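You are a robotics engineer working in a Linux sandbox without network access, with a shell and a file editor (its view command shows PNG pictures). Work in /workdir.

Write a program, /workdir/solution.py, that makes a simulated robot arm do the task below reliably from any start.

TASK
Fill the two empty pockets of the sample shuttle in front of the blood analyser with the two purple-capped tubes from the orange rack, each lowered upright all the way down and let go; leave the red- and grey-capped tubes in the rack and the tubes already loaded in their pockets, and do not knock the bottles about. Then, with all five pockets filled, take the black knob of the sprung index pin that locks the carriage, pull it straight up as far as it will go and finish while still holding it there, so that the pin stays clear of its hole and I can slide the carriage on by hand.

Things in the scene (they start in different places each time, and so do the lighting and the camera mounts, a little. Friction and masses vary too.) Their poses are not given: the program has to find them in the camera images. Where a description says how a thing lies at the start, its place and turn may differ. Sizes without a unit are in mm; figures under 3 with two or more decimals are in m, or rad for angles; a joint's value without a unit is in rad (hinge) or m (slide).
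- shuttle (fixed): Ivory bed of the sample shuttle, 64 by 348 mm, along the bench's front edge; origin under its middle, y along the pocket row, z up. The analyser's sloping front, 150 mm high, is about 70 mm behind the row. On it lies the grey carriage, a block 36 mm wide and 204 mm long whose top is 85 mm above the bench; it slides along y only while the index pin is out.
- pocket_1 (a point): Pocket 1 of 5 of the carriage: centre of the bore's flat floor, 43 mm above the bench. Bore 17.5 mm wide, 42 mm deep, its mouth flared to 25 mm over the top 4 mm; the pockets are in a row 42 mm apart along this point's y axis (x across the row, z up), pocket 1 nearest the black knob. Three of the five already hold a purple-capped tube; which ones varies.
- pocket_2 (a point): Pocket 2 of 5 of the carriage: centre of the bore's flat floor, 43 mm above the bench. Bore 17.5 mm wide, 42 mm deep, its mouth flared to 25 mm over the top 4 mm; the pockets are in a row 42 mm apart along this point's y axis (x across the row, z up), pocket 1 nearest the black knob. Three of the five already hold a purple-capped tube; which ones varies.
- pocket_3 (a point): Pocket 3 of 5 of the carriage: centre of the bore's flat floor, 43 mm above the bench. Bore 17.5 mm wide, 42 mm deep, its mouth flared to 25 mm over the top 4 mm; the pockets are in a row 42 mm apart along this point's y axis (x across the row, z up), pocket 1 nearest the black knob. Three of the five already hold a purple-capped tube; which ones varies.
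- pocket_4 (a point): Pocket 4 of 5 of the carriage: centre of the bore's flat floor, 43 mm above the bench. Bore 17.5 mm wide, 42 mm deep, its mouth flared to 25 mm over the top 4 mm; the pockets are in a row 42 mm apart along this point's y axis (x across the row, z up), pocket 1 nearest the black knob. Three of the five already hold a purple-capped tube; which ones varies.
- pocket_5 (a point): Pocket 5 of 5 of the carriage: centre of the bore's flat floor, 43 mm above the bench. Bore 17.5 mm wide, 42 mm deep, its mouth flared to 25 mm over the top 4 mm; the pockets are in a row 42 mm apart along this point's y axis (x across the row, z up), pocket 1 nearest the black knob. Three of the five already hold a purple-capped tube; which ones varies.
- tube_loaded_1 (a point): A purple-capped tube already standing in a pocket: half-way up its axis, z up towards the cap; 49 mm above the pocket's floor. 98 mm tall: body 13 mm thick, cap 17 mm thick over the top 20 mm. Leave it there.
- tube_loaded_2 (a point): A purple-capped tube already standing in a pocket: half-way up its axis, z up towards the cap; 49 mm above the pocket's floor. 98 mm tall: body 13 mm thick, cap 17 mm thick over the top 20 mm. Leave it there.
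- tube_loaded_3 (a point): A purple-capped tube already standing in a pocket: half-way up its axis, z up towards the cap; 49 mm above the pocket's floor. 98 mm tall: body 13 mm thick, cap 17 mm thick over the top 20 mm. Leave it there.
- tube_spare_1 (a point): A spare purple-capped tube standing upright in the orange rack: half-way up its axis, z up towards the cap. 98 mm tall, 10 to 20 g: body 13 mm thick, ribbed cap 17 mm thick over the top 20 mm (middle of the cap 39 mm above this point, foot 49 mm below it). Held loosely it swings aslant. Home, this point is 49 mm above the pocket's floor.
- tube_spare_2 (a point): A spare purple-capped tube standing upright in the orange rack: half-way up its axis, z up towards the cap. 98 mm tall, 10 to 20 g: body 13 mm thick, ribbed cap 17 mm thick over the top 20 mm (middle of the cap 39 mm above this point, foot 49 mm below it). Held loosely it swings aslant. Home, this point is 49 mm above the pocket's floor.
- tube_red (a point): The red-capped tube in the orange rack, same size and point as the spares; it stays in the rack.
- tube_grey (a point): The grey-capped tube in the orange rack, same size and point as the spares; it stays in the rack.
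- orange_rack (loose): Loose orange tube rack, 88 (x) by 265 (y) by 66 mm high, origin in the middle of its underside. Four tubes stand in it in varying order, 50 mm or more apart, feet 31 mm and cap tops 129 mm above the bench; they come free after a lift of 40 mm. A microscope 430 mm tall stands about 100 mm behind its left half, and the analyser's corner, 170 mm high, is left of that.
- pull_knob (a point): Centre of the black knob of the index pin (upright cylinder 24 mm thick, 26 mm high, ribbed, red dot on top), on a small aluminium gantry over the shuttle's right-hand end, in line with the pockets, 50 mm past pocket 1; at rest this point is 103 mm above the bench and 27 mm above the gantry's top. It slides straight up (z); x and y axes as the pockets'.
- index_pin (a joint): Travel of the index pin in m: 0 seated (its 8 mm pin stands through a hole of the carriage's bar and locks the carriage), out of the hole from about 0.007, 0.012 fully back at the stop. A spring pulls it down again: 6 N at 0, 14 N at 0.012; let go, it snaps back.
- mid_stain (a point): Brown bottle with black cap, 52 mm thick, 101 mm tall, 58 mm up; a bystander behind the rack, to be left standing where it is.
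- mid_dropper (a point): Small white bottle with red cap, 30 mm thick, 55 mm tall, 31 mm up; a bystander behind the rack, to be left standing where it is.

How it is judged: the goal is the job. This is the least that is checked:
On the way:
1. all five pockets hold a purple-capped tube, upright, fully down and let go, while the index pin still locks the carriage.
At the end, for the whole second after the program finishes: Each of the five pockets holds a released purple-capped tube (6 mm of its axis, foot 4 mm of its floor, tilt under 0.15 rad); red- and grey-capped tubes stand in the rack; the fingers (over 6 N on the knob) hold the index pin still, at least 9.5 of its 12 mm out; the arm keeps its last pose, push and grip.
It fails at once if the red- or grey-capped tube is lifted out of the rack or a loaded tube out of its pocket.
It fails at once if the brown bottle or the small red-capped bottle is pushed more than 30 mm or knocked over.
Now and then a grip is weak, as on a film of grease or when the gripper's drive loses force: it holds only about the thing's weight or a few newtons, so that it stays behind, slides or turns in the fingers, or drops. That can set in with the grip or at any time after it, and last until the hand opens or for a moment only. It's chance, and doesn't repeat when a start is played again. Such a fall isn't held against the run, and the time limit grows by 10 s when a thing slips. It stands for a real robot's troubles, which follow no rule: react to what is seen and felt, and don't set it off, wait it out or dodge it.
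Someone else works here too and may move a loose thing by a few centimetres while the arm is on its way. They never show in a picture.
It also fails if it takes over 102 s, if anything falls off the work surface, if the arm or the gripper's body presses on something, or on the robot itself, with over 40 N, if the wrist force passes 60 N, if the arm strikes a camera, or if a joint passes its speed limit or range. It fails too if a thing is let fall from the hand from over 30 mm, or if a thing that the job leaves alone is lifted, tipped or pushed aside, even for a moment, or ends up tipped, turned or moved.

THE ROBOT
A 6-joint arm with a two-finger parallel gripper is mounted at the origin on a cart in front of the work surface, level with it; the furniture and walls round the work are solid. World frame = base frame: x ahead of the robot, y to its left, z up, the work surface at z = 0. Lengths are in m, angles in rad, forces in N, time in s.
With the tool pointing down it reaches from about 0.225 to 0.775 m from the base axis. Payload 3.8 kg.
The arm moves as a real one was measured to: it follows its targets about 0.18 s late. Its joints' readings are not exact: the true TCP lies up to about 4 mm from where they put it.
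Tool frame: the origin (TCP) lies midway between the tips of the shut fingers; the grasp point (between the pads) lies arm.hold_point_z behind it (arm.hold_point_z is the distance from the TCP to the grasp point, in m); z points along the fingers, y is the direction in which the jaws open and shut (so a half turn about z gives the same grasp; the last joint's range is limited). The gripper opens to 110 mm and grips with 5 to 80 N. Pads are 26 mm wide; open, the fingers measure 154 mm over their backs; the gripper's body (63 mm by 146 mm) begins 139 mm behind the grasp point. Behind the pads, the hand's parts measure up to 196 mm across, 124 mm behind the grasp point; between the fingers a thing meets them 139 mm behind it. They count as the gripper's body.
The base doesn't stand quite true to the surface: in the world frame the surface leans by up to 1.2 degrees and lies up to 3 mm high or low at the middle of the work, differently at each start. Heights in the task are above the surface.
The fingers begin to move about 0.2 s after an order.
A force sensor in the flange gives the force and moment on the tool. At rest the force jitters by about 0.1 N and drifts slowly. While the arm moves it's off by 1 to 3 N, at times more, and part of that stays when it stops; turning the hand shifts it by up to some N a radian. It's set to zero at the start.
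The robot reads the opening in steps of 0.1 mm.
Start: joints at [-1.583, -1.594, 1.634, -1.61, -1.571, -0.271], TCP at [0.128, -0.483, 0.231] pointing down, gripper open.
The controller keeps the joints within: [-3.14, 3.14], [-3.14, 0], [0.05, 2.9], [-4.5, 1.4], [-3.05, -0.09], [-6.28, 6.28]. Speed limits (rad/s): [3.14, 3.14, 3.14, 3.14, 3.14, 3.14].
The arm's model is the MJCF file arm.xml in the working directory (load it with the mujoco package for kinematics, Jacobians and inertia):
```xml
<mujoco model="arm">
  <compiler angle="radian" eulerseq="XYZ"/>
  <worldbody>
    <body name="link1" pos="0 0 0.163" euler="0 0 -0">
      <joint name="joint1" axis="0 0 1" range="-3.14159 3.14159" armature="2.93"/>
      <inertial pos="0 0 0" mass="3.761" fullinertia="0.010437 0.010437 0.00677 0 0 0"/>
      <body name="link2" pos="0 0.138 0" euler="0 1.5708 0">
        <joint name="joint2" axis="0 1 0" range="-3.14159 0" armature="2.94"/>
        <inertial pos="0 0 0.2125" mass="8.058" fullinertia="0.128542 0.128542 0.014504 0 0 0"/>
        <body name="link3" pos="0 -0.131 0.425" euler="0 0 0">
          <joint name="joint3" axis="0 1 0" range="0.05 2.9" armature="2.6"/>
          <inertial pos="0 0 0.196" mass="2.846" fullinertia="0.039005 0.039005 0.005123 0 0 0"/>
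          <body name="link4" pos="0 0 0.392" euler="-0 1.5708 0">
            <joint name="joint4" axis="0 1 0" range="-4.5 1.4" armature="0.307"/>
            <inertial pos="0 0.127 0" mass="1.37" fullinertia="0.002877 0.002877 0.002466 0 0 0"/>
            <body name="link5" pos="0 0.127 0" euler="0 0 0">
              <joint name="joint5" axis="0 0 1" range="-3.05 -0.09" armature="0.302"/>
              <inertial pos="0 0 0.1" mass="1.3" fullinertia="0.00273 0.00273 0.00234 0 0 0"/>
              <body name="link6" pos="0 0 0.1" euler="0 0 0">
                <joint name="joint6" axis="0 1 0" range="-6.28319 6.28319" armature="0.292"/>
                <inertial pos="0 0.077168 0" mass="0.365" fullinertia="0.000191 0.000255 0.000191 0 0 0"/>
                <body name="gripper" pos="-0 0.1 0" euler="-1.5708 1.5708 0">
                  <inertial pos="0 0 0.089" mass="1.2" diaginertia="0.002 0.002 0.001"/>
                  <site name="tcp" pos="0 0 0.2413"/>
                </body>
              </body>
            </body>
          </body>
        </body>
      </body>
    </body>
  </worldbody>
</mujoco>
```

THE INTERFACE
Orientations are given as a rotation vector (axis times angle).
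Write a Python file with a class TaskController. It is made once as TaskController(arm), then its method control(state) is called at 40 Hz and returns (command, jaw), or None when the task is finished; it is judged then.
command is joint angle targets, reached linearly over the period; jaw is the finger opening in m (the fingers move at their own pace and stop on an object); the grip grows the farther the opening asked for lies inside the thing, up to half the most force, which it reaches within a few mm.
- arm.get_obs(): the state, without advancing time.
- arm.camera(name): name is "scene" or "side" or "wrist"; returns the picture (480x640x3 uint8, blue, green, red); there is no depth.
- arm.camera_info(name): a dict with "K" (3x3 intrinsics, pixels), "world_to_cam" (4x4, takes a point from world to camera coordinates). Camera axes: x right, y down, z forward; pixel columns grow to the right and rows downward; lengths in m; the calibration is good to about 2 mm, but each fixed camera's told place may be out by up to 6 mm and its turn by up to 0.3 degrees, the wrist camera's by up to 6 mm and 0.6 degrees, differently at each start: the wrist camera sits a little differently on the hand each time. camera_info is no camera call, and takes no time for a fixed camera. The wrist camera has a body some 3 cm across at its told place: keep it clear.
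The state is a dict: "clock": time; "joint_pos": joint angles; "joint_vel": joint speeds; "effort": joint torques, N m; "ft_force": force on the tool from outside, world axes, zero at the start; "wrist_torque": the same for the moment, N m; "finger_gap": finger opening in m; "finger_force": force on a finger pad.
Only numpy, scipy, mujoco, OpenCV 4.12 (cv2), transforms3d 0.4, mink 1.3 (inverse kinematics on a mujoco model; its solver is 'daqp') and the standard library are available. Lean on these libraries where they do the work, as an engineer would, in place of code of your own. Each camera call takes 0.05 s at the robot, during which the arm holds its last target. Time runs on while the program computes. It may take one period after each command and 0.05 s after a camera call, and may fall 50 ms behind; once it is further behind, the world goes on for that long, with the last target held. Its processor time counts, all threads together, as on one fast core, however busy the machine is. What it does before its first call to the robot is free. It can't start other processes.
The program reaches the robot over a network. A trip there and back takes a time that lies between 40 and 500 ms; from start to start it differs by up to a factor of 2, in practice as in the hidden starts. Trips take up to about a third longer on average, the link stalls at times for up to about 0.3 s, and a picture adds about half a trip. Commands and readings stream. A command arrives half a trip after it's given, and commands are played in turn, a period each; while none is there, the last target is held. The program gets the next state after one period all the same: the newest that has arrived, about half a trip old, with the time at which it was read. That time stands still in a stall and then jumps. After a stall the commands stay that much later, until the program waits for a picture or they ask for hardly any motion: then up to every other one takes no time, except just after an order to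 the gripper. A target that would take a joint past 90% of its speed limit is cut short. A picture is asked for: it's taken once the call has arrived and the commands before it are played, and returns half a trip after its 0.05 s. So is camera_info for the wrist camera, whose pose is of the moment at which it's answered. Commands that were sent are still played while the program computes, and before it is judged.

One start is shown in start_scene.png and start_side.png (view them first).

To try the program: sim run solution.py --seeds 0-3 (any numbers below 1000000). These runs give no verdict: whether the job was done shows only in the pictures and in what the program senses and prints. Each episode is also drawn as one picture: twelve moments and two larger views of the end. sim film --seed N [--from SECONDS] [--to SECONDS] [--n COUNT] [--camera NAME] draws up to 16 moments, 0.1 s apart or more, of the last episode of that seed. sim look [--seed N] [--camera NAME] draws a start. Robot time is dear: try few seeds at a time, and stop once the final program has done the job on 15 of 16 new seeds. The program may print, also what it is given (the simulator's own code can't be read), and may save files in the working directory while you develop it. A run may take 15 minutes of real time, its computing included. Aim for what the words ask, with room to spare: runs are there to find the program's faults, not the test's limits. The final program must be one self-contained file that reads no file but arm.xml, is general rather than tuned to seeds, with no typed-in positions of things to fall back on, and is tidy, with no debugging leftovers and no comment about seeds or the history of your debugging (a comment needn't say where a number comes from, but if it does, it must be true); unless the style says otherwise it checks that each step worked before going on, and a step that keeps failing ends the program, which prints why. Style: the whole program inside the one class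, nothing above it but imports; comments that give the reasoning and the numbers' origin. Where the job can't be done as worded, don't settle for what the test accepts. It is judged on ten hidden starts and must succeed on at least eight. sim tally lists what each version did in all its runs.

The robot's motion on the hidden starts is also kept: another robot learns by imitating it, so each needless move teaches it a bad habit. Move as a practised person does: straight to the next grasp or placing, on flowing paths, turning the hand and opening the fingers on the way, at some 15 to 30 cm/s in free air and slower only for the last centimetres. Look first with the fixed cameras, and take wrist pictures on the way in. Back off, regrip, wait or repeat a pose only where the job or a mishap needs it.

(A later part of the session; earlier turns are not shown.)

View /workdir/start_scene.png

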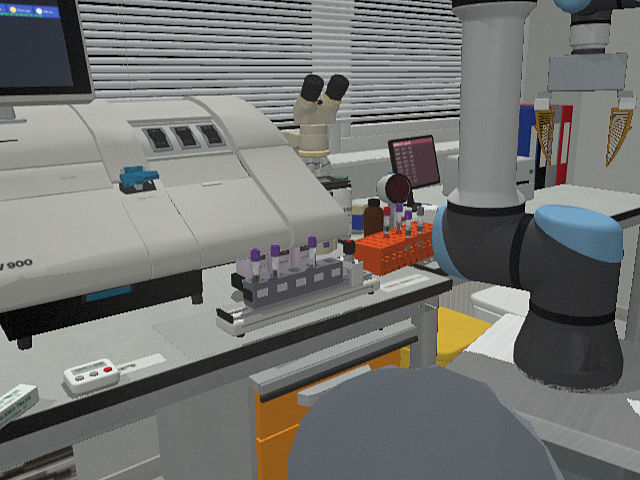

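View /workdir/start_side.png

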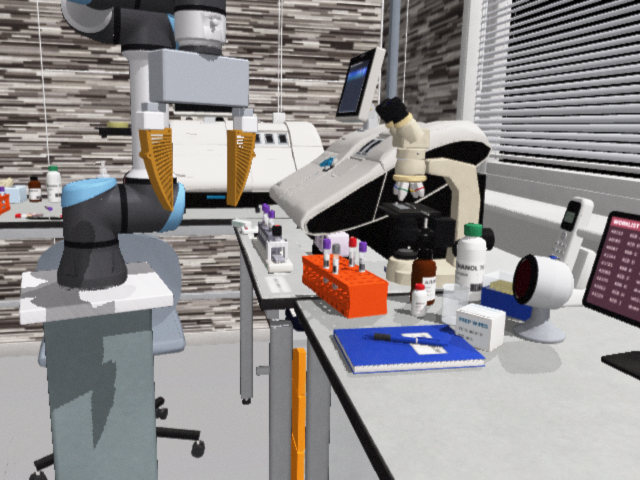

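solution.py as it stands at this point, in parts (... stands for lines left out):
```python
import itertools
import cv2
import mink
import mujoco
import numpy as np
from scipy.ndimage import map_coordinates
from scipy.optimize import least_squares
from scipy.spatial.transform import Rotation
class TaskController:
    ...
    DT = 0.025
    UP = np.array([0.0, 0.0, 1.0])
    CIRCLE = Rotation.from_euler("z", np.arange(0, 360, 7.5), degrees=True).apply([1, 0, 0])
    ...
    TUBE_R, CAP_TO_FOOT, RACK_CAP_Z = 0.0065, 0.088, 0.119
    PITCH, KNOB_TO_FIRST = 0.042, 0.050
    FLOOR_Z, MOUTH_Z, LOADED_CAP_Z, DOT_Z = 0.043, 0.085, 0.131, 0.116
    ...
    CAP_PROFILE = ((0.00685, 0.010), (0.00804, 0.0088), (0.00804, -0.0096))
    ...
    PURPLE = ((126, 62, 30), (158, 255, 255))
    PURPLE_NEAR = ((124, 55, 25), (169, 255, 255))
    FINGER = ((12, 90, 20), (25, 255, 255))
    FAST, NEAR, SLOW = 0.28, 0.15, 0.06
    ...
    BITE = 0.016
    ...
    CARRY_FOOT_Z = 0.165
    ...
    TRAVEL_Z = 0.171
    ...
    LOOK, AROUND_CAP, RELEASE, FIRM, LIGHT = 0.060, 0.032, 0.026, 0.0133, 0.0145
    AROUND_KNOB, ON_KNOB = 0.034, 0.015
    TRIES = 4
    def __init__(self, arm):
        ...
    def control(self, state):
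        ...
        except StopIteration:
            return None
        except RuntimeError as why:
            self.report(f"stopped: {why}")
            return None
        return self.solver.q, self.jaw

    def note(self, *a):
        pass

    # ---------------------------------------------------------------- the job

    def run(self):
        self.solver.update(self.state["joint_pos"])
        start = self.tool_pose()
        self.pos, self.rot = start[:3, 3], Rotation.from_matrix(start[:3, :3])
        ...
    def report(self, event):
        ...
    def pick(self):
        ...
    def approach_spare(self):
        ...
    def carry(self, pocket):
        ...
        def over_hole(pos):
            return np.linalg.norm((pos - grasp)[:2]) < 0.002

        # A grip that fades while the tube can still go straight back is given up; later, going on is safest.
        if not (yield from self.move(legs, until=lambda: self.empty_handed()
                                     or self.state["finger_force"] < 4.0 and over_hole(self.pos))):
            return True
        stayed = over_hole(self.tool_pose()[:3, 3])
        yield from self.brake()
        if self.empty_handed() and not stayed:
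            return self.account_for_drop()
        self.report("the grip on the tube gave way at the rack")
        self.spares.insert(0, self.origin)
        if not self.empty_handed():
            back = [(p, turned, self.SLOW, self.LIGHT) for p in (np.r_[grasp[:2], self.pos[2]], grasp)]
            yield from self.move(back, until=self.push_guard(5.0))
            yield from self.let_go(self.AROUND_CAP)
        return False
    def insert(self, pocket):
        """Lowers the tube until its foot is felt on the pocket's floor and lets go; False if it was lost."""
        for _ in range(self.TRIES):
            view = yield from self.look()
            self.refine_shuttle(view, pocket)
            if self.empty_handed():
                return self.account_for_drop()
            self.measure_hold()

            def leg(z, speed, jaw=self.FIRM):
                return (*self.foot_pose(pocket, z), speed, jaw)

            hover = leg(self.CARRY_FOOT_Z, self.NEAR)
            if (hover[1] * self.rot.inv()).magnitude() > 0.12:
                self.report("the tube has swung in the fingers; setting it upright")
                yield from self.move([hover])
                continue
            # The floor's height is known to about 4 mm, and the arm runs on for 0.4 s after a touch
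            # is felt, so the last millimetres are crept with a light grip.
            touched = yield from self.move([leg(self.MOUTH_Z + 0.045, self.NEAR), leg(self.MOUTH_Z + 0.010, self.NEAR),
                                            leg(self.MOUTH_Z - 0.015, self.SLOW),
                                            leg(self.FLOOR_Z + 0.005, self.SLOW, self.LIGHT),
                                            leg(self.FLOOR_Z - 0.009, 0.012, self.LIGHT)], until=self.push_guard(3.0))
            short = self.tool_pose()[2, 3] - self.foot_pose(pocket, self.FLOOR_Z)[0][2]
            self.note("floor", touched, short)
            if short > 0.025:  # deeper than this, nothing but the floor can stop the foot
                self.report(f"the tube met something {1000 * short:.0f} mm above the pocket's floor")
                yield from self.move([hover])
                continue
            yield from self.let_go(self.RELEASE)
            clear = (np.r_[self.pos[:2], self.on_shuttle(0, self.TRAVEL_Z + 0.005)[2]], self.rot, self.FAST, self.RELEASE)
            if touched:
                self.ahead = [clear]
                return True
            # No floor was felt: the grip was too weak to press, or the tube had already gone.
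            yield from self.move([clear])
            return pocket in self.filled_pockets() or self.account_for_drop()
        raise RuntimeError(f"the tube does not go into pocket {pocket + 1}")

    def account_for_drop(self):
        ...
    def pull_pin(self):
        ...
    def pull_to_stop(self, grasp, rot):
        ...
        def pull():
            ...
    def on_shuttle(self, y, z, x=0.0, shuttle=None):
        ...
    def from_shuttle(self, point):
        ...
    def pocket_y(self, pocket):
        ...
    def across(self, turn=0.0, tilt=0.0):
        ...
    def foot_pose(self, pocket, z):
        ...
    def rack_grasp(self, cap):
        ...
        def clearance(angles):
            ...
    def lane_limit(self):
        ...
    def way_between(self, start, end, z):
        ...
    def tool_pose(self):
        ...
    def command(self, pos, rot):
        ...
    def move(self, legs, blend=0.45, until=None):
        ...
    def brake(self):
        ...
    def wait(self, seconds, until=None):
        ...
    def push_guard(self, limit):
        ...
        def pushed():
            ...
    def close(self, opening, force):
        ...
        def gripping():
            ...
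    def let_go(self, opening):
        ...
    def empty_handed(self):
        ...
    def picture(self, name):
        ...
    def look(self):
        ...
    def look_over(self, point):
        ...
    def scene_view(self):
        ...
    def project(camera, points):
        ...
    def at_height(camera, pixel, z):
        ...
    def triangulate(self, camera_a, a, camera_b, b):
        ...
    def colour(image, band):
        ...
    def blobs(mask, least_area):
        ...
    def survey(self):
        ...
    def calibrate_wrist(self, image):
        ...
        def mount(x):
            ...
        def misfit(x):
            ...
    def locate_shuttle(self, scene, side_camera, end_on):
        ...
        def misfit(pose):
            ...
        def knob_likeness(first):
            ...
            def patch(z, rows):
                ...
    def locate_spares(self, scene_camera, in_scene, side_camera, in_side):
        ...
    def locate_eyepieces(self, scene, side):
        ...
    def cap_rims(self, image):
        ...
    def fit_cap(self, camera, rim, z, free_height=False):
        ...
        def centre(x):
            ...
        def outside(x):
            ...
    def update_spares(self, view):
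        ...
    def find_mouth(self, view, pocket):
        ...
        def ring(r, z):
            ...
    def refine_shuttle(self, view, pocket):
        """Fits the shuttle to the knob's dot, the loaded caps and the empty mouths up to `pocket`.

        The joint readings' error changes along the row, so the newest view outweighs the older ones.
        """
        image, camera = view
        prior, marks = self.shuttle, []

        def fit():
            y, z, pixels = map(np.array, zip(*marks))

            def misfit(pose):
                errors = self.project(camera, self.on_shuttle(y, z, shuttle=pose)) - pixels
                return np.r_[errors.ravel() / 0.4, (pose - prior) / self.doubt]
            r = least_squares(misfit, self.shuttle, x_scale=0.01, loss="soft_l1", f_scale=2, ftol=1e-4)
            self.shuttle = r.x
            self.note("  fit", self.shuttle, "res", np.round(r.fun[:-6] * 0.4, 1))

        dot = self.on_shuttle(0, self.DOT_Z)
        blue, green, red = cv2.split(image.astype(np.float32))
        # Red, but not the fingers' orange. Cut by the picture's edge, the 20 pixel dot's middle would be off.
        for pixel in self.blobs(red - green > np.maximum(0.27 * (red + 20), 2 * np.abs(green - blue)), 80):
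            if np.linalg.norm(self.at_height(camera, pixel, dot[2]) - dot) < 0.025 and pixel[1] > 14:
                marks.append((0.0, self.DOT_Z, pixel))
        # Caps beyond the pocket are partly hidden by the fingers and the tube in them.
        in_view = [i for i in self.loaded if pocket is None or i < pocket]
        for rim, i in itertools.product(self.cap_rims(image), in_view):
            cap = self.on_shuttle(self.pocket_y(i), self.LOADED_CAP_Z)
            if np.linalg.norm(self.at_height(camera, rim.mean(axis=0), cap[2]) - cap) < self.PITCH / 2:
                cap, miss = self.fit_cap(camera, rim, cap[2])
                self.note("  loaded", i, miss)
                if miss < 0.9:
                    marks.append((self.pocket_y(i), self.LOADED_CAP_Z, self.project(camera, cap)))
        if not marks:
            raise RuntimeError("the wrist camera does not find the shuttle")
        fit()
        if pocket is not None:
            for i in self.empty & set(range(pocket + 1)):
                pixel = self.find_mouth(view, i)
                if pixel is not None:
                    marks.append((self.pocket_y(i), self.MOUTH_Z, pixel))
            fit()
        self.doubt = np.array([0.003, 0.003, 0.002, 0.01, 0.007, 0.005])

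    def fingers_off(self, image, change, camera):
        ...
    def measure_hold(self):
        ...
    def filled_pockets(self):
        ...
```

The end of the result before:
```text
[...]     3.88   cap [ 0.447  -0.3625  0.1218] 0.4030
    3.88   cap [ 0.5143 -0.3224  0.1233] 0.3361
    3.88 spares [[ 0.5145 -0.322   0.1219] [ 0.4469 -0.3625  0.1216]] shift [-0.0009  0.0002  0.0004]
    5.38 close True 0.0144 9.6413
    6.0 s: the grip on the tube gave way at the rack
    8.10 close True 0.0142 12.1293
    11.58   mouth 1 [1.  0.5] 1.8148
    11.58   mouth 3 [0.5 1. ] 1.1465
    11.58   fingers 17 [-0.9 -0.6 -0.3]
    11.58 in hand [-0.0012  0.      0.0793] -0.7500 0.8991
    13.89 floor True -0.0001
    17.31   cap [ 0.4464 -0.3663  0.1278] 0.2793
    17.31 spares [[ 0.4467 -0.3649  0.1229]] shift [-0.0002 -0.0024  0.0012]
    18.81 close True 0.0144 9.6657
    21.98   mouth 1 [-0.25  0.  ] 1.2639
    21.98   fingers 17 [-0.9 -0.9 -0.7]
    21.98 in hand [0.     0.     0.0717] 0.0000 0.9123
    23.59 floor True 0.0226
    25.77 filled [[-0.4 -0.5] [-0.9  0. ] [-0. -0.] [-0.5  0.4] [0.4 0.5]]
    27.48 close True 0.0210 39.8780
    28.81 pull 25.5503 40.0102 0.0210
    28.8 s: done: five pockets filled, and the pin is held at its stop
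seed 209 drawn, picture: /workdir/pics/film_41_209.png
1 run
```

```bash
cd /workdir; python - <<'E'
s=open('solution.py').read()
def rep(a,b):
    global s
    assert s.count(a)==1,(a,s.count(a));s=s.replace(a,b)
rep('''            yield from self.move(back, until=self.push_guard(5.0))
            yield from self.let_go(self.AROUND_CAP)
''','''            landed_early = yield from self.move(back, until=self.push_guard(5.0))
            yield from self.let_go(self.AROUND_CAP)
            if landed_early:  # the tube had slid down the pads
                yield from self.move([(grasp, turned, self.SLOW, self.AROUND_CAP)])
''')
rep('''            touched = yield from self.move([leg(self.MOUTH_Z + 0.045, self.NEAR), leg(self.MOUTH_Z + 0.010, self.NEAR),
                                            leg(self.MOUTH_Z - 0.015, self.SLOW),
                                            leg(self.FLOOR_Z + 0.005, self.SLOW, self.LIGHT),
                                            leg(self.FLOOR_Z - 0.009, 0.012, self.LIGHT)], until=self.push_guard(3.0))
''','''            legs = [leg(self.MOUTH_Z + 0.045, self.NEAR), leg(self.MOUTH_Z + 0.010, self.NEAR),
                    leg(self.MOUTH_Z - 0.015, self.SLOW), leg(self.FLOOR_Z + 0.005, self.SLOW, self.LIGHT),
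                    leg(self.FLOOR_Z - 0.009, 0.012, self.LIGHT)]
            pushed = self.push_guard(3.0)
            stopped = yield from self.move(legs, until=lambda: pushed() or self.empty_handed())
            holding = not self.empty_handed()
''')
rep("if short > 0.025:  # deeper than this, nothing but the floor can stop the foot","if holding and short > 0.025:  # any deeper, nothing but the floor can stop the foot")
rep("            if touched:\n","            if holding and stopped:\n")
rep('''self.note("floor", touched, short)''','''self.note("floor", stopped, short)''')
rep('''            clear = (np.r_[self.pos[:2], self.on_shuttle(0, self.TRAVEL_Z + 0.005)[2]], self.rot, self.FAST, self.RELEASE)
''','''            height = max(self.pos[2], self.on_shuttle(0, self.TRAVEL_Z + 0.005)[2])
            clear = (np.r_[self.pos[:2], height], self.rot, self.FAST, self.RELEASE)
''')
rep('''            for i in self.empty & set(range(pocket + 1)):
                pixel = self.find_mouth(view, i)
                if pixel is not None:
                    marks.append((self.pocket_y(i), self.MOUTH_Z, pixel))
            fit()
''','''            for i in sorted(i for i in self.empty if i <= pocket):
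                pixel = self.find_mouth(view, i)
                if pixel is not None:
                    marks.append((self.pocket_y(i), self.MOUTH_Z, pixel))
                    fit()
''')
open('solution.py','w').write(s);open('dev/noted.py','w').write(s)
import re
rep('''    def note(self, *a):
        pass

''','')
rep('''            r = least_squares(misfit, self.shuttle, x_scale=0.01, loss="soft_l1", f_scale=2, ftol=1e-4)
            self.shuttle = r.x
''','''            self.shuttle = least_squares(misfit, self.shuttle, x_scale=0.01, loss="soft_l1", f_scale=2, ftol=1e-4).x
''')
s=re.sub(r'(?m)^ *self\.note\(.*\n','',s)
open('solution.py','w').write(s)
E
cat solution.py; awk 'length>120{print FILENAME":"FNR": "length}' solution.py
```

```text
import itertools

import cv2
import mink
import mujoco
import numpy as np
from scipy.ndimage import map_coordinates
from scipy.optimize import least_squares
from scipy.spatial.transform import Rotation


class TaskController:
    """Loads the two spare tubes into the shuttle, then pulls the index pin and holds it.

    The fixed cameras (good to about 10 mm) say where to go; one wrist picture on the way in to each
    grasp or pocket brings that to about 1 mm; the wrist force finds the pocket floor and the pin's stop.
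    The job is a generator that yields once per control period. A path is a list of legs
    (position, rotation, speed, finger opening). Lengths are in m, and pockets are counted from 0.
    """

    DT = 0.025
    UP = np.array([0.0, 0.0, 1.0])
    CIRCLE = Rotation.from_euler("z", np.arange(0, 360, 7.5), degrees=True).apply([1, 0, 0])

    # Sizes from the task's description; heights are above the bench, a cap's is that of its middle.
    TUBE_R, CAP_TO_FOOT, RACK_CAP_Z = 0.0065, 0.088, 0.119
    PITCH, KNOB_TO_FIRST = 0.042, 0.050
    FLOOR_Z, MOUTH_Z, LOADED_CAP_Z, DOT_Z = 0.043, 0.085, 0.131, 0.116
    # Radius and height of the circles that bound a cap in the pictures, fitted to wrist views of loaded tubes.
    CAP_PROFILE = ((0.00685, 0.010), (0.00804, 0.0088), (0.00804, -0.0096))
    # Hue, saturation and value bands, wide enough for the changing light.
    # Close up, glare from the orange rack tinges a shaded purple cap towards red; the red cap is beyond 175.
    PURPLE = ((126, 62, 30), (158, 255, 255))
    PURPLE_NEAR = ((124, 55, 25), (169, 255, 255))
    FINGER = ((12, 90, 20), (25, 255, 255))

    FAST, NEAR, SLOW = 0.28, 0.15, 0.06
    # The cap sits 16 mm behind the fingertips: wholly on the pads, and the hand stays clear of the analyser.
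    BITE = 0.016
    # A carried foot passes 24 mm over the loaded caps, so a tube that has slid in the fingers clears them too.
    CARRY_FOOT_Z = 0.165
    # The empty fingertips pass 30 mm over the loaded caps.
    TRAVEL_Z = 0.171
    # Finger openings. The soft pads were measured to press the 17 mm cap with 12 to 22 N at FIRM, enough
    # against swinging, and 6 N at LIGHT, so that it slides rather than jams when the foot meets the floor.
    # RELEASE is small because the analyser's nose is only just behind the rear finger.
    LOOK, AROUND_CAP, RELEASE, FIRM, LIGHT = 0.060, 0.032, 0.026, 0.0133, 0.0145
    AROUND_KNOB, ON_KNOB = 0.034, 0.015
    TRIES = 4

    def __init__(self, arm):
        self.arm = arm
        model = mujoco.MjModel.from_xml_path("arm.xml")
        self.solver = mink.Configuration(model)
        self.reader = mink.Configuration(model)
        self.tcp_task = mink.FrameTask("tcp", "site", 1.0, 1.0)
        self.ahead = []  # legs still owed from the last step; they flow into the next move
        self.job = self.run()

    def control(self, state):
        self.state = state
        try:
            next(self.job)
        except StopIteration:
            return None
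        except RuntimeError as why:
            self.report(f"stopped: {why}")
            return None
        return self.solver.q, self.jaw

    # ---------------------------------------------------------------- the job

    def run(self):
        self.solver.update(self.state["joint_pos"])
        start = self.tool_pose()
        self.pos, self.rot = start[:3, 3], Rotation.from_matrix(start[:3, :3])
        self.survey()
        mishaps = 0
        while self.empty:
            # The far pocket first: the wrist camera looks back along the row, and sees more of it from there.
            pocket = max(self.empty)
            if (yield from self.pick()) and (yield from self.carry(pocket)) and (yield from self.insert(pocket)):
                self.empty.discard(pocket)
            else:
                mishaps += 1
                if mishaps > self.TRIES:
                    raise RuntimeError(f"the tube for pocket {pocket + 1} keeps slipping from the fingers")
        yield from self.pull_pin()

    def report(self, event):
        print(f"{self.state['clock']:.1f} s: {event}")

    def pick(self):
        """Grips the next spare by its cap. If the fingers are still round it, they only shut again."""
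        if self.ahead or np.linalg.norm(self.pos - self.rack_grasp(self.spares[0])[0]) > 0.001:
            yield from self.approach_spare()
            grasp, rot, _ = self.rack_grasp(self.spares[0])
            # Sideways corrections are over before the fingertips come level with the cap's top.
            if (yield from self.move([(grasp + 0.038 * self.UP, rot, self.NEAR, self.AROUND_CAP),
                                      (grasp + 0.008 * self.UP, rot, 0.10, self.AROUND_CAP),
                                      (grasp, rot, self.SLOW, self.AROUND_CAP)], until=self.push_guard(8.0))):
                self.report("the fingers met something on the way down to the tube")
                self.ahead = [(grasp + 0.06 * self.UP, rot, self.NEAR, self.AROUND_CAP)]
                return False
        if (yield from self.close(self.FIRM, 8.0)):
            self.origin = self.spares.pop(0)
            # How the tube is held: its lean about the jaws' axis, and its foot in the tool frame.
            self.lean = -self.rack_grasp(self.origin)[2]
            self.foot = self.CAP_TO_FOOT * np.array([np.sin(self.lean), 0, np.cos(self.lean)]) - self.BITE * self.UP
            return True
        self.report("no firm grip on the tube")
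        if self.empty_handed():
            self.ahead = [(self.pos + 0.06 * self.UP, self.rot, self.NEAR, self.AROUND_CAP)]
        yield from self.let_go(self.AROUND_CAP)
        return False

    def approach_spare(self):
        """Goes to 40 mm above the next spare's top and finds it exactly. The rack may have been moved."""
        for _ in range(self.TRIES):
            cap = self.spares[0]
            way = [(p, self.across(), self.FAST, self.LOOK) for p in self.way_between(self.pos, cap, self.TRAVEL_Z)]
            yield from self.move(way + [(cap + 0.050 * self.UP, self.rack_grasp(cap)[1], self.FAST, self.LOOK)])
            if self.update_spares((yield from self.look())):
                # From further off, the slanting view is not exact enough to grip by.
                if np.linalg.norm((self.spares[0] - cap)[:2]) < 0.03:
                    return
            elif not self.update_spares((yield from self.look_over(cap))):
                raise RuntimeError("no upright purple-capped tube is to be seen in the rack")
        raise RuntimeError("the spare tube keeps moving away")

    def carry(self, pocket):
        """Takes the tube to above its pocket; False if the grip gave way."""
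        grasp, turned = self.pos, self.rot
        hover, rot = self.foot_pose(pocket, self.CARRY_FOOT_Z)
        # Straight up, gently while the tube is in the rack, until the foot is above the other caps.
        legs = [(grasp + 0.04 * self.UP, turned, self.NEAR, self.FIRM),
                (np.r_[grasp[:2], hover[2]], turned, self.FAST, self.FIRM)]
        legs += [(p, rot, self.FAST, self.FIRM) for p in self.way_between(grasp, hover, hover[2]) + [hover]]

        def over_hole(pos):
            return np.linalg.norm((pos - grasp)[:2]) < 0.002

        # A grip that fades while the tube can still go straight back is given up; later, going on is safest.
        if not (yield from self.move(legs, until=lambda: self.empty_handed()
                                     or self.state["finger_force"] < 4.0 and over_hole(self.pos))):
            return True
        stayed = over_hole(self.tool_pose()[:3, 3])
        yield from self.brake()
        if self.empty_handed() and not stayed:
            return self.account_for_drop()
        self.report("the grip on the tube gave way at the rack")
        self.spares.insert(0, self.origin)
        if not self.empty_handed():
            back = [(p, turned, self.SLOW, self.LIGHT) for p in (np.r_[grasp[:2], self.pos[2]], grasp)]
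            landed_early = yield from self.move(back, until=self.push_guard(5.0))
            yield from self.let_go(self.AROUND_CAP)
            if landed_early:  # the tube had slid down the pads
                yield from self.move([(grasp, turned, self.SLOW, self.AROUND_CAP)])
        return False

    def insert(self, pocket):
        """Lowers the tube until its foot is felt on the pocket's floor and lets go; False if it was lost."""
        for _ in range(self.TRIES):
            view = yield from self.look()
            self.refine_shuttle(view, pocket)
            if self.empty_handed():
                return self.account_for_drop()
            self.measure_hold()

            def leg(z, speed, jaw=self.FIRM):
                return (*self.foot_pose(pocket, z), speed, jaw)

            hover = leg(self.CARRY_FOOT_Z, self.NEAR)
            if (hover[1] * self.rot.inv()).magnitude() > 0.12:
                self.report("the tube has swung in the fingers; setting it upright")
                yield from self.move([hover])
                continue
            # The floor's height is known to about 4 mm, and the arm runs on for 0.4 s after a touch
            # is felt, so the last millimetres are crept with a light grip.
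            legs = [leg(self.MOUTH_Z + 0.045, self.NEAR), leg(self.MOUTH_Z + 0.010, self.NEAR),
                    leg(self.MOUTH_Z - 0.015, self.SLOW), leg(self.FLOOR_Z + 0.005, self.SLOW, self.LIGHT),
                    leg(self.FLOOR_Z - 0.009, 0.012, self.LIGHT)]
            pushed = self.push_guard(3.0)
            stopped = yield from self.move(legs, until=lambda: pushed() or self.empty_handed())
            holding = not self.empty_handed()
            short = self.tool_pose()[2, 3] - self.foot_pose(pocket, self.FLOOR_Z)[0][2]
            if holding and short > 0.025:  # any deeper, nothing but the floor can stop the foot
                self.report(f"the tube met something {1000 * short:.0f} mm above the pocket's floor")
                yield from self.move([hover])
                continue
            yield from self.let_go(self.RELEASE)
            height = max(self.pos[2], self.on_shuttle(0, self.TRAVEL_Z + 0.005)[2])
            clear = (np.r_[self.pos[:2], height], self.rot, self.FAST, self.RELEASE)
            if holding and stopped:
                self.ahead = [clear]
                return True
            # No floor was felt: the grip was too weak to press, or the tube had already gone.
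            yield from self.move([clear])
            return pocket in self.filled_pockets() or self.account_for_drop()
        raise RuntimeError(f"the tube does not go into pocket {pocket + 1}")

    def account_for_drop(self):
        """A dropped tube either fell into a pocket or is looked for in the rack. Always False."""
        self.report("the tube dropped from the fingers")
        landed = self.empty & self.filled_pockets()
        self.empty -= landed
        if not landed:
            self.spares.append(self.origin)
        return False

    def pull_pin(self):
        # With the jaws across the row the rear finger would land on the analyser's nose, and along it
        # the other would meet the first tube; turned 55 degrees, both are clear by some millimetres.
        turn = np.radians(-55)
        yield from self.move([(self.on_shuttle(0, self.TRAVEL_Z), self.across(turn), self.FAST, self.AROUND_KNOB)])
        self.refine_shuttle((yield from self.look()), None)
        missing = [i + 1 for i in set(range(5)) - self.filled_pockets()]
        if missing:
            raise RuntimeError(f"no tube stands fully down in pocket {missing}, so the pin is left in")
        rot = self.across(turn)
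        # The fingertips come level with the knob's underside: its whole height is gripped, 14 mm over the gantry.
        grasp = self.on_shuttle(0, 0.090)
        self.ahead = [(self.on_shuttle(0, self.DOT_Z + 0.012), rot, self.NEAR, self.AROUND_KNOB)]
        for _ in range(self.TRIES):
            if (yield from self.move([(grasp + 0.008 * self.UP, rot, 0.10, self.AROUND_KNOB),
                                      (grasp, rot, self.SLOW, self.AROUND_KNOB)], until=self.push_guard(8.0))):
                yield from self.move([(self.on_shuttle(0, self.TRAVEL_Z), rot, self.NEAR, self.AROUND_KNOB)])
                raise RuntimeError("the fingers met something on the way down to the knob")
            if (yield from self.close(self.ON_KNOB, 25.0)) and (yield from self.pull_to_stop(grasp, rot)):
                self.report("done: five pockets filled, and the pin is held at its stop")
                return
            self.report("the knob slipped")
            yield from self.let_go(self.AROUND_KNOB)
        raise RuntimeError("the knob keeps slipping out of the fingers")

    def pull_to_stop(self, grasp, rot):
        """True once the pull stays above the spring's greatest 14 N, which only the stop can give."""
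        forces = []

        def pull():
            forces.append(self.free_force - self.state["ft_force"][2])
            return np.mean(forces[-3:])

        # 12 mm of travel, and the arm and pads were measured to give 1 mm for every 13 N: 20 to 25 N at the end.
        yield from self.move([(grasp + 0.014 * self.UP, rot, 0.03, self.ON_KNOB)])
        yield from self.wait(0.9, until=lambda: pull() > 17.5)
        if 7.0 < pull() <= 17.5:
            # Still held but short of the stop: the knob slid a little. Creep on, then give back the overrun.
            if (yield from self.move([(grasp + 0.024 * self.UP, rot, 0.003, self.ON_KNOB)], blend=0.1,
                                     until=lambda: pull() > 17.5)):
                self.command(np.r_[self.pos[:2], self.tool_pose()[2, 3] + 0.0013], rot)
                yield from self.wait(0.4)
        yield from self.wait(0.3, until=lambda: pull() < 0)
        return pull() > 16.0 and self.state["finger_force"] > 12.0

    # ---------------------------------------------------------------- places

    def on_shuttle(self, y, z, x=0.0, shuttle=None):
        """World place of a point given from the bench under the knob: y along the row, x towards the analyser."""
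        pose = self.shuttle if shuttle is None else shuttle
        return pose[:3] + Rotation.from_euler("zyx", pose[3:]).apply(np.stack(np.broadcast_arrays(x, y, z), -1))

    def from_shuttle(self, point):
        return Rotation.from_euler("zyx", self.shuttle[3:]).inv().apply(point - self.shuttle[:3])

    def pocket_y(self, pocket):
        return self.KNOB_TO_FIRST + self.PITCH * np.asarray(pocket)

    def across(self, turn=0.0, tilt=0.0):
        """Hand down, jaws across the row and clear of the neighbours, camera on the knob's side.

        It is then turned about the vertical, and tilted about the jaws' axis towards the camera's side.
        """
        return Rotation.from_euler("yxz", [tilt, np.pi, self.shuttle[3] + np.pi / 2 + turn])

    def foot_pose(self, pocket, z):
        """The tool pose that holds the tube upright on a pocket's axis, with its foot at height z."""
< truncated lines 278-500 >
...min(map(len, edges)) < 60 or np.median(np.abs(fit.fun)) > 1.5:
            raise RuntimeError("the wrist camera does not show the fingers clearly")
        self.mount = mount(fit.x)

    def locate_shuttle(self, scene, side_camera, end_on):
        """The shuttle's pose (x, y, z, yaw and two tilts) and which pockets are loaded."""
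        image, camera = scene
        row = np.array([self.at_height(camera, pixel, self.LOADED_CAP_Z) for pixel in self.loaded_pixels])
        along = (row[2] - row[0]) / np.linalg.norm(row[2] - row[0])
        steps = np.r_[0, np.cumsum(np.round(np.linalg.norm(np.diff(row, axis=0), axis=1) / self.PITCH))].astype(int)
        if len(set(steps)) < 3 or steps[-1] > 4:
            raise RuntimeError("the loaded caps do not fit the row of pockets")

        def misfit(pose):
            # The side camera looks along the row, so its caps merge and only their mean counts.
            caps = self.on_shuttle(self.pocket_y(steps), self.LOADED_CAP_Z, shuttle=pose)
            return np.r_[(self.project(camera, caps) - self.loaded_pixels).ravel() / 0.4,
                         (self.project(side_camera, caps).mean(axis=0) - end_on) / 3, pose[2] / 0.004, pose[4:] / 0.01]

        guess = np.r_[(row[0] - self.KNOB_TO_FIRST * along)[:2], 0, np.arctan2(-along[0], along[1]), 0, 0]
        self.shuttle = least_squares(misfit, guess, x_scale=0.01).x

        def knob_likeness(first):
            """How black the knob's place is, and how red its top, if `first` is the first loaded pocket."""
            def patch(z, rows):
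                u, v = self.project(camera, self.on_shuttle(-first * self.PITCH, z)).round().astype(int)
                return image[v - rows:v + rows + 1, u - 3:u + 4].reshape(-1, 3).astype(float)
            top = patch(self.DOT_Z, 2)
            return 0.5 * np.max(top[:, 2] - top[:, 1]) - 2 * patch(self.DOT_Z - 0.016, 2).max(axis=1).mean()

        first = max(range(5 - steps[-1]), key=knob_likeness)
        self.loaded = [int(i) for i in first + steps]
        self.empty = set(range(5)) - set(self.loaded)
        self.shuttle[:3] = self.on_shuttle(-first * self.PITCH, 0.0)
        self.doubt = np.array([0.015, 0.015, 0.004, 0.04, 0.01, 0.01])

    def locate_spares(self, scene_camera, in_scene, side_camera, in_side):
        """Two rough cap places. Another tube or the robot may hide a cap; the wrist camera sorts that out."""
        pairs = [(*self.triangulate(scene_camera, a, side_camera, b), i, j)
                 for i, a in enumerate(in_scene) for j, b in enumerate(in_side)]
        pairs = sorted((p for p in pairs if abs(p[0][2] - self.RACK_CAP_Z) < 0.025 and p[1] < 10), key=lambda p: p[1])
        couples = [(a, b) for a, b in itertools.combinations(pairs, 2)
                   if a[2] != b[2] and a[3] != b[3] and np.linalg.norm(a[0] - b[0]) > 0.04]
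        if couples:
            caps = sorted((p[0] for p in min(couples, key=lambda c: c[0][1] + c[1][1])), key=lambda cap: cap[0])
        else:
            caps = [p[0] for p in pairs] or ([self.at_height(side_camera, b, self.RACK_CAP_Z) for b in in_side]
                                             + [self.at_height(scene_camera, a, self.RACK_CAP_Z) for a in in_scene])
        caps = [cap for cap in caps if 0.3 < np.linalg.norm(cap[:2]) < 0.775]  # within the arm's reach
        if not caps:
            raise RuntimeError("no spare purple cap shows in the fixed cameras")
        # The cameras and the bench's nominal height are about equally uncertain, 3 to 4 mm each.
        height = (np.mean(caps, axis=0)[2] + self.RACK_CAP_Z) / 2
        self.spares = [np.r_[cap[:2], height] for cap in (caps * 2)[:2]]

    def locate_eyepieces(self, scene, side):
        """The microscope's black eyepieces, just under its 430 mm top, overhang the hand's way."""
        dark = [self.blobs(cv2.morphologyEx(np.uint8(image.max(axis=2) < 85), cv2.MORPH_OPEN, np.ones((9, 9))), 150)
                for image, _ in (scene, side)]
        points = [self.triangulate(scene[1], a, side[1], b) for a, b in itertools.product(*dark)]
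        points = [p for p, miss in points
                  if miss < 8 and 0.38 < p[2] < 0.43 and np.linalg.norm((p - self.spares[0])[:2]) < 0.4]
        # The two are about 60 mm apart; chance matches with dark things in the background lie further back.
        self.eyepieces = [p for p in points if np.linalg.norm(p - min(points, key=np.linalg.norm)) < 0.075]

    # ---------------------------------------------------------------- close looks

    def cap_rims(self, image):
        """Sub-pixel outlines of the purple caps in a wrist picture, where blue minus green has fallen half-way."""
        purple = self.colour(image, self.PURPLE_NEAR)
        tint = image[..., 0].astype(np.float32) - image[..., 1]
        spokes, radii = self.CIRCLE[:, :2], np.arange(0, 45, 0.25)
        rims = []
        for pixel in self.blobs(purple, 150):
            u, v = (pixel + spokes[:, None] * radii[:, None]).transpose(2, 0, 1)
            ends = np.argmin(map_coordinates(purple, [v, u], order=0), axis=1)
            rim = []
            for spoke, profile, end in zip(spokes, map_coordinates(tint, [v, u], order=1), ends):
                fall = profile[max(end - 8, 0):end + 13]
                if end >= 8 and fall[0] - fall[-1] > 8:
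                    inside = np.sum(fall - fall[-1]) / (fall[0] - fall[-1]) - 0.5
                    rim.append(pixel + spoke * (radii[end - 8] + 0.25 * inside))
            if len(rim) > 24 and np.min(rim) > 2:  # mostly found, and not cut by the picture's edge
                rims.append(np.array(rim))
        return rims

    def fit_cap(self, camera, rim, z, free_height=False):
        """Middle of the upright cap whose silhouette best fits a rim, and the misfit in pixels."""
        shape = np.concatenate([self.CIRCLE * r + self.UP * h for r, h in self.CAP_PROFILE])
        normals = self.CIRCLE[:, :2].T
        guess = self.at_height(camera, rim.mean(axis=0), z)

        def centre(x):
            return guess + 0.001 * (x if free_height else np.r_[x, 0])

        def outside(x):
            return (rim @ normals - (self.project(camera, centre(x) + shape) @ normals).max(axis=0)).max(axis=1)

        fit = least_squares(outside, np.zeros(2 + free_height), loss="cauchy", f_scale=0.3, ftol=1e-4, xtol=1e-3)
        return centre(fit.x), np.quantile(np.abs(fit.fun), 0.75)

    def update_spares(self, view):
        """Replaces the spares' places by what a wrist view shows; False if it shows none."""
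        image, camera = view
        expected, seen = self.spares[0], []
        for rim in self.cap_rims(image):
            cap, miss = self.fit_cap(camera, rim, expected[2], free_height=True)
            if miss < 1.2 and abs(cap[2] - expected[2]) < 0.025 and self.from_shuttle(cap)[1] < -0.05:
                # Height from apparent size changes with the light by some 5 mm, so it counts for little.
                seen.append(self.at_height(camera, self.project(camera, cap), 0.8 * expected[2] + 0.2 * cap[2]))
        if not seen:
            return False
        seen.sort(key=lambda cap: np.linalg.norm(cap - expected))
        unseen = [cap + seen[0] - expected for cap in self.spares[len(seen):]]
        self.spares = seen + unseen
        return True

    def find_mouth(self, view, pocket):
        """Pixel of an empty pocket's mouth, or None. Both rims of its flare are darker on the inside."""
        image, camera = view
        shade = np.log(cv2.cvtColor(image, cv2.COLOR_BGR2GRAY).astype(np.float32) + 5)
        shifts = np.stack(np.meshgrid(*[np.arange(-5, 5.1, 0.25)] * 2), -1).reshape(-1, 1, 2)
        y = self.pocket_y(pocket)

        def ring(r, z):
            pixels = self.project(camera, self.on_shuttle(y + r * self.CIRCLE[:, 1], z, r * self.CIRCLE[:, 0])) + shifts
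            return cv2.remap(shade, pixels.astype(np.float32), None, cv2.INTER_LINEAR)

        scores = sum(np.tanh((ring(r + 0.0008, z) - ring(r - 0.0008, z)) / 0.15).mean(axis=1)
                     for r, z in ((0.0125, self.MOUTH_Z), (0.00875, self.MOUTH_Z - 0.004)))
        best = np.argmax(scores)
        # Mouths in the hand's shadow score about 1, lit ones up to 2; a best at the search's edge is no mouth.
        if scores[best] < 0.8 or np.abs(shifts[best]).max() == 5:
            return None
        return self.project(camera, self.on_shuttle(y, self.MOUTH_Z)) + shifts[best, 0]

    def refine_shuttle(self, view, pocket):
        """Fits the shuttle to the knob's dot, the loaded caps and the empty mouths up to `pocket`.

        The joint readings' error changes along the row, so the newest view outweighs the older ones.
        """
        image, camera = view
        prior, marks = self.shuttle, []

        def fit():
            y, z, pixels = map(np.array, zip(*marks))

            def misfit(pose):
                errors = self.project(camera, self.on_shuttle(y, z, shuttle=pose)) - pixels
                return np.r_[errors.ravel() / 0.4, (pose - prior) / self.doubt]
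            self.shuttle = least_squares(misfit, self.shuttle, x_scale=0.01, loss="soft_l1", f_scale=2, ftol=1e-4).x

        dot = self.on_shuttle(0, self.DOT_Z)
        blue, green, red = cv2.split(image.astype(np.float32))
        # Red, but not the fingers' orange. Cut by the picture's edge, the 20 pixel dot's middle would be off.
        for pixel in self.blobs(red - green > np.maximum(0.27 * (red + 20), 2 * np.abs(green - blue)), 80):
            if np.linalg.norm(self.at_height(camera, pixel, dot[2]) - dot) < 0.025 and pixel[1] > 14:
                marks.append((0.0, self.DOT_Z, pixel))
        # Caps beyond the pocket are partly hidden by the fingers and the tube in them.
        in_view = [i for i in self.loaded if pocket is None or i < pocket]
        for rim, i in itertools.product(self.cap_rims(image), in_view):
            cap = self.on_shuttle(self.pocket_y(i), self.LOADED_CAP_Z)
            if np.linalg.norm(self.at_height(camera, rim.mean(axis=0), cap[2]) - cap) < self.PITCH / 2:
                cap, miss = self.fit_cap(camera, rim, cap[2])
                if miss < 0.9:
                    marks.append((self.pocket_y(i), self.LOADED_CAP_Z, self.project(camera, cap)))
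        if not marks:
            raise RuntimeError("the wrist camera does not find the shuttle")
        fit()
        if pocket is not None:
            for i in sorted(i for i in self.empty if i <= pocket):
                pixel = self.find_mouth(view, i)
                if pixel is not None:
                    marks.append((self.pocket_y(i), self.MOUTH_Z, pixel))
                    fit()
        self.doubt = np.array([0.003, 0.003, 0.002, 0.01, 0.007, 0.005])

    def fingers_off(self, image, change, camera):
        """Pixels by which the fingers show to the right of where `camera` (from the tool frame) puts them."""
        # Each finger is a wedge, 26 mm wide, that thickens by about 0.4 mm for each mm from its tip.
        half = self.state["finger_gap"] / 2 + 0.002
        edges = [self.project(camera, [[0.013 * a, (half + 0.4 * h) * b, -h] for h in (0.06, 0.0)])
                 for a, b in itertools.product((1, -1), repeat=2)]
        fingers = (self.colour(image, self.FINGER) > 0) & (np.abs(change).max(axis=2) > 15)
        tip = self.project(camera, np.zeros(3)).round().astype(int)
        shifts = []
        for v in range(tip[1] - 22, tip[1] - 5):
            model = [np.interp(v, edge[:, 1], edge[:, 0]) for edge in edges]
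            seen = tip[0] - 25 + np.flatnonzero(fingers[v, tip[0] - 25:tip[0] + 26])
            if len(seen) > 8 and abs(np.ptp(seen) - np.ptp(model)) < 5:
                shifts.append((seen[0] + seen[-1] - min(model) - max(model)) / 2)
        return np.median(shifts) if len(shifts) > 5 else 0.0

    def measure_hold(self):
        """Updates how the tube is held, since a weak moment can change that unfelt.

        Between flat pads it can only shift, slide or swing in their plane. The scene camera sees that plane;
        the pose is taken whose outline differs most sharply from the picture taken at the start.
        """
        image, camera = self.scene_view()
        camera = camera @ self.tool_pose()
        change = image.astype(np.float32) - self.background
        if self.rot.apply(self.UP)[2] < -0.94:  # the fingers' outline is a fair mark up to 20 degrees of tilt
            self.finger_shift = self.fingers_off(image, change, camera)
        camera[0] += self.finger_shift * camera[2]
        x, z, lean = (a.ravel() for a in np.meshgrid(np.linspace(-0.002, 0.002, 3), np.linspace(-0.030, 0.008, 26),
                                                     np.radians(np.arange(-45, 45.1, 0.75))))
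        caps, axes = np.c_[x, 0 * x, z], np.c_[np.sin(lean), 0 * x, np.cos(lean)]
        low = self.project(camera, caps + axes * (self.CAP_TO_FOOT - self.TUBE_R))
        high = self.project(camera, caps + axes * 0.040)
        down = (low - high) / np.linalg.norm(low - high, axis=1, keepdims=True)
        sideways = down[:, ::-1] * [1, -1]
        radius = self.TUBE_R * np.linalg.norm(np.cross(camera[0, :3], camera[2, :3])) / camera[2, 3]
        spine = np.stack([low + (high - low) * share for share in np.linspace(0, 1, 6)] * 2 + [low] * 5, axis=1)
        normals = np.stack([sideways] * 6 + [-sideways] * 6
                           + [down * np.cos(a) + sideways * np.sin(a) for a in np.linspace(-0.8, 0.8, 5)], axis=1)
        inner, outer = (cv2.remap(change, np.float32(spine + normals * (radius + d)), None, cv2.INTER_LINEAR) for d in (-1, 1))
        step, inner, outer = (np.abs(a).sum(axis=2) for a in (inner - outer, inner, outer))
        scores = (step / (inner + outer + 25)).mean(axis=1) - 2 * np.abs(x)
        best = np.argmax(scores)
        foot = caps[best] + axes[best] * self.CAP_TO_FOOT
        if scores[best] < 0.4:  # a tube in plain view scores about 0.8 to 0.9
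            self.report("the scene camera does not show the tube; taking it to hang as it was gripped")
            return
        # The view is good to about 2 mm and 3 degrees, no better than the grip itself, so a small shift
        # is half believed, and a small lean is left to the bore's 4.5 mm of play.
        if abs(foot[0] - self.foot[0]) < 0.0035:
            foot[0] = (foot[0] + self.foot[0]) / 2
        if abs(lean[best] - self.lean) > 0.06:
            self.lean = lean[best]
        self.foot = foot

    def filled_pockets(self):
        """Pockets whose cap the scene camera sees in place: within 4 pixels sideways and 2.5 (4 mm) in height."""
        image, camera = self.scene_view()
        caps = np.reshape(self.blobs(self.colour(image, self.PURPLE), 25), (-1, 2))
        places = self.project(camera, self.on_shuttle(self.pocket_y(range(5)), self.LOADED_CAP_Z))
        return {i for i, place in enumerate(places) if (np.abs(caps - place) < [4, 2.5]).all(axis=1).any()}
solution.py:462: 122
solution.py:716: 127
```

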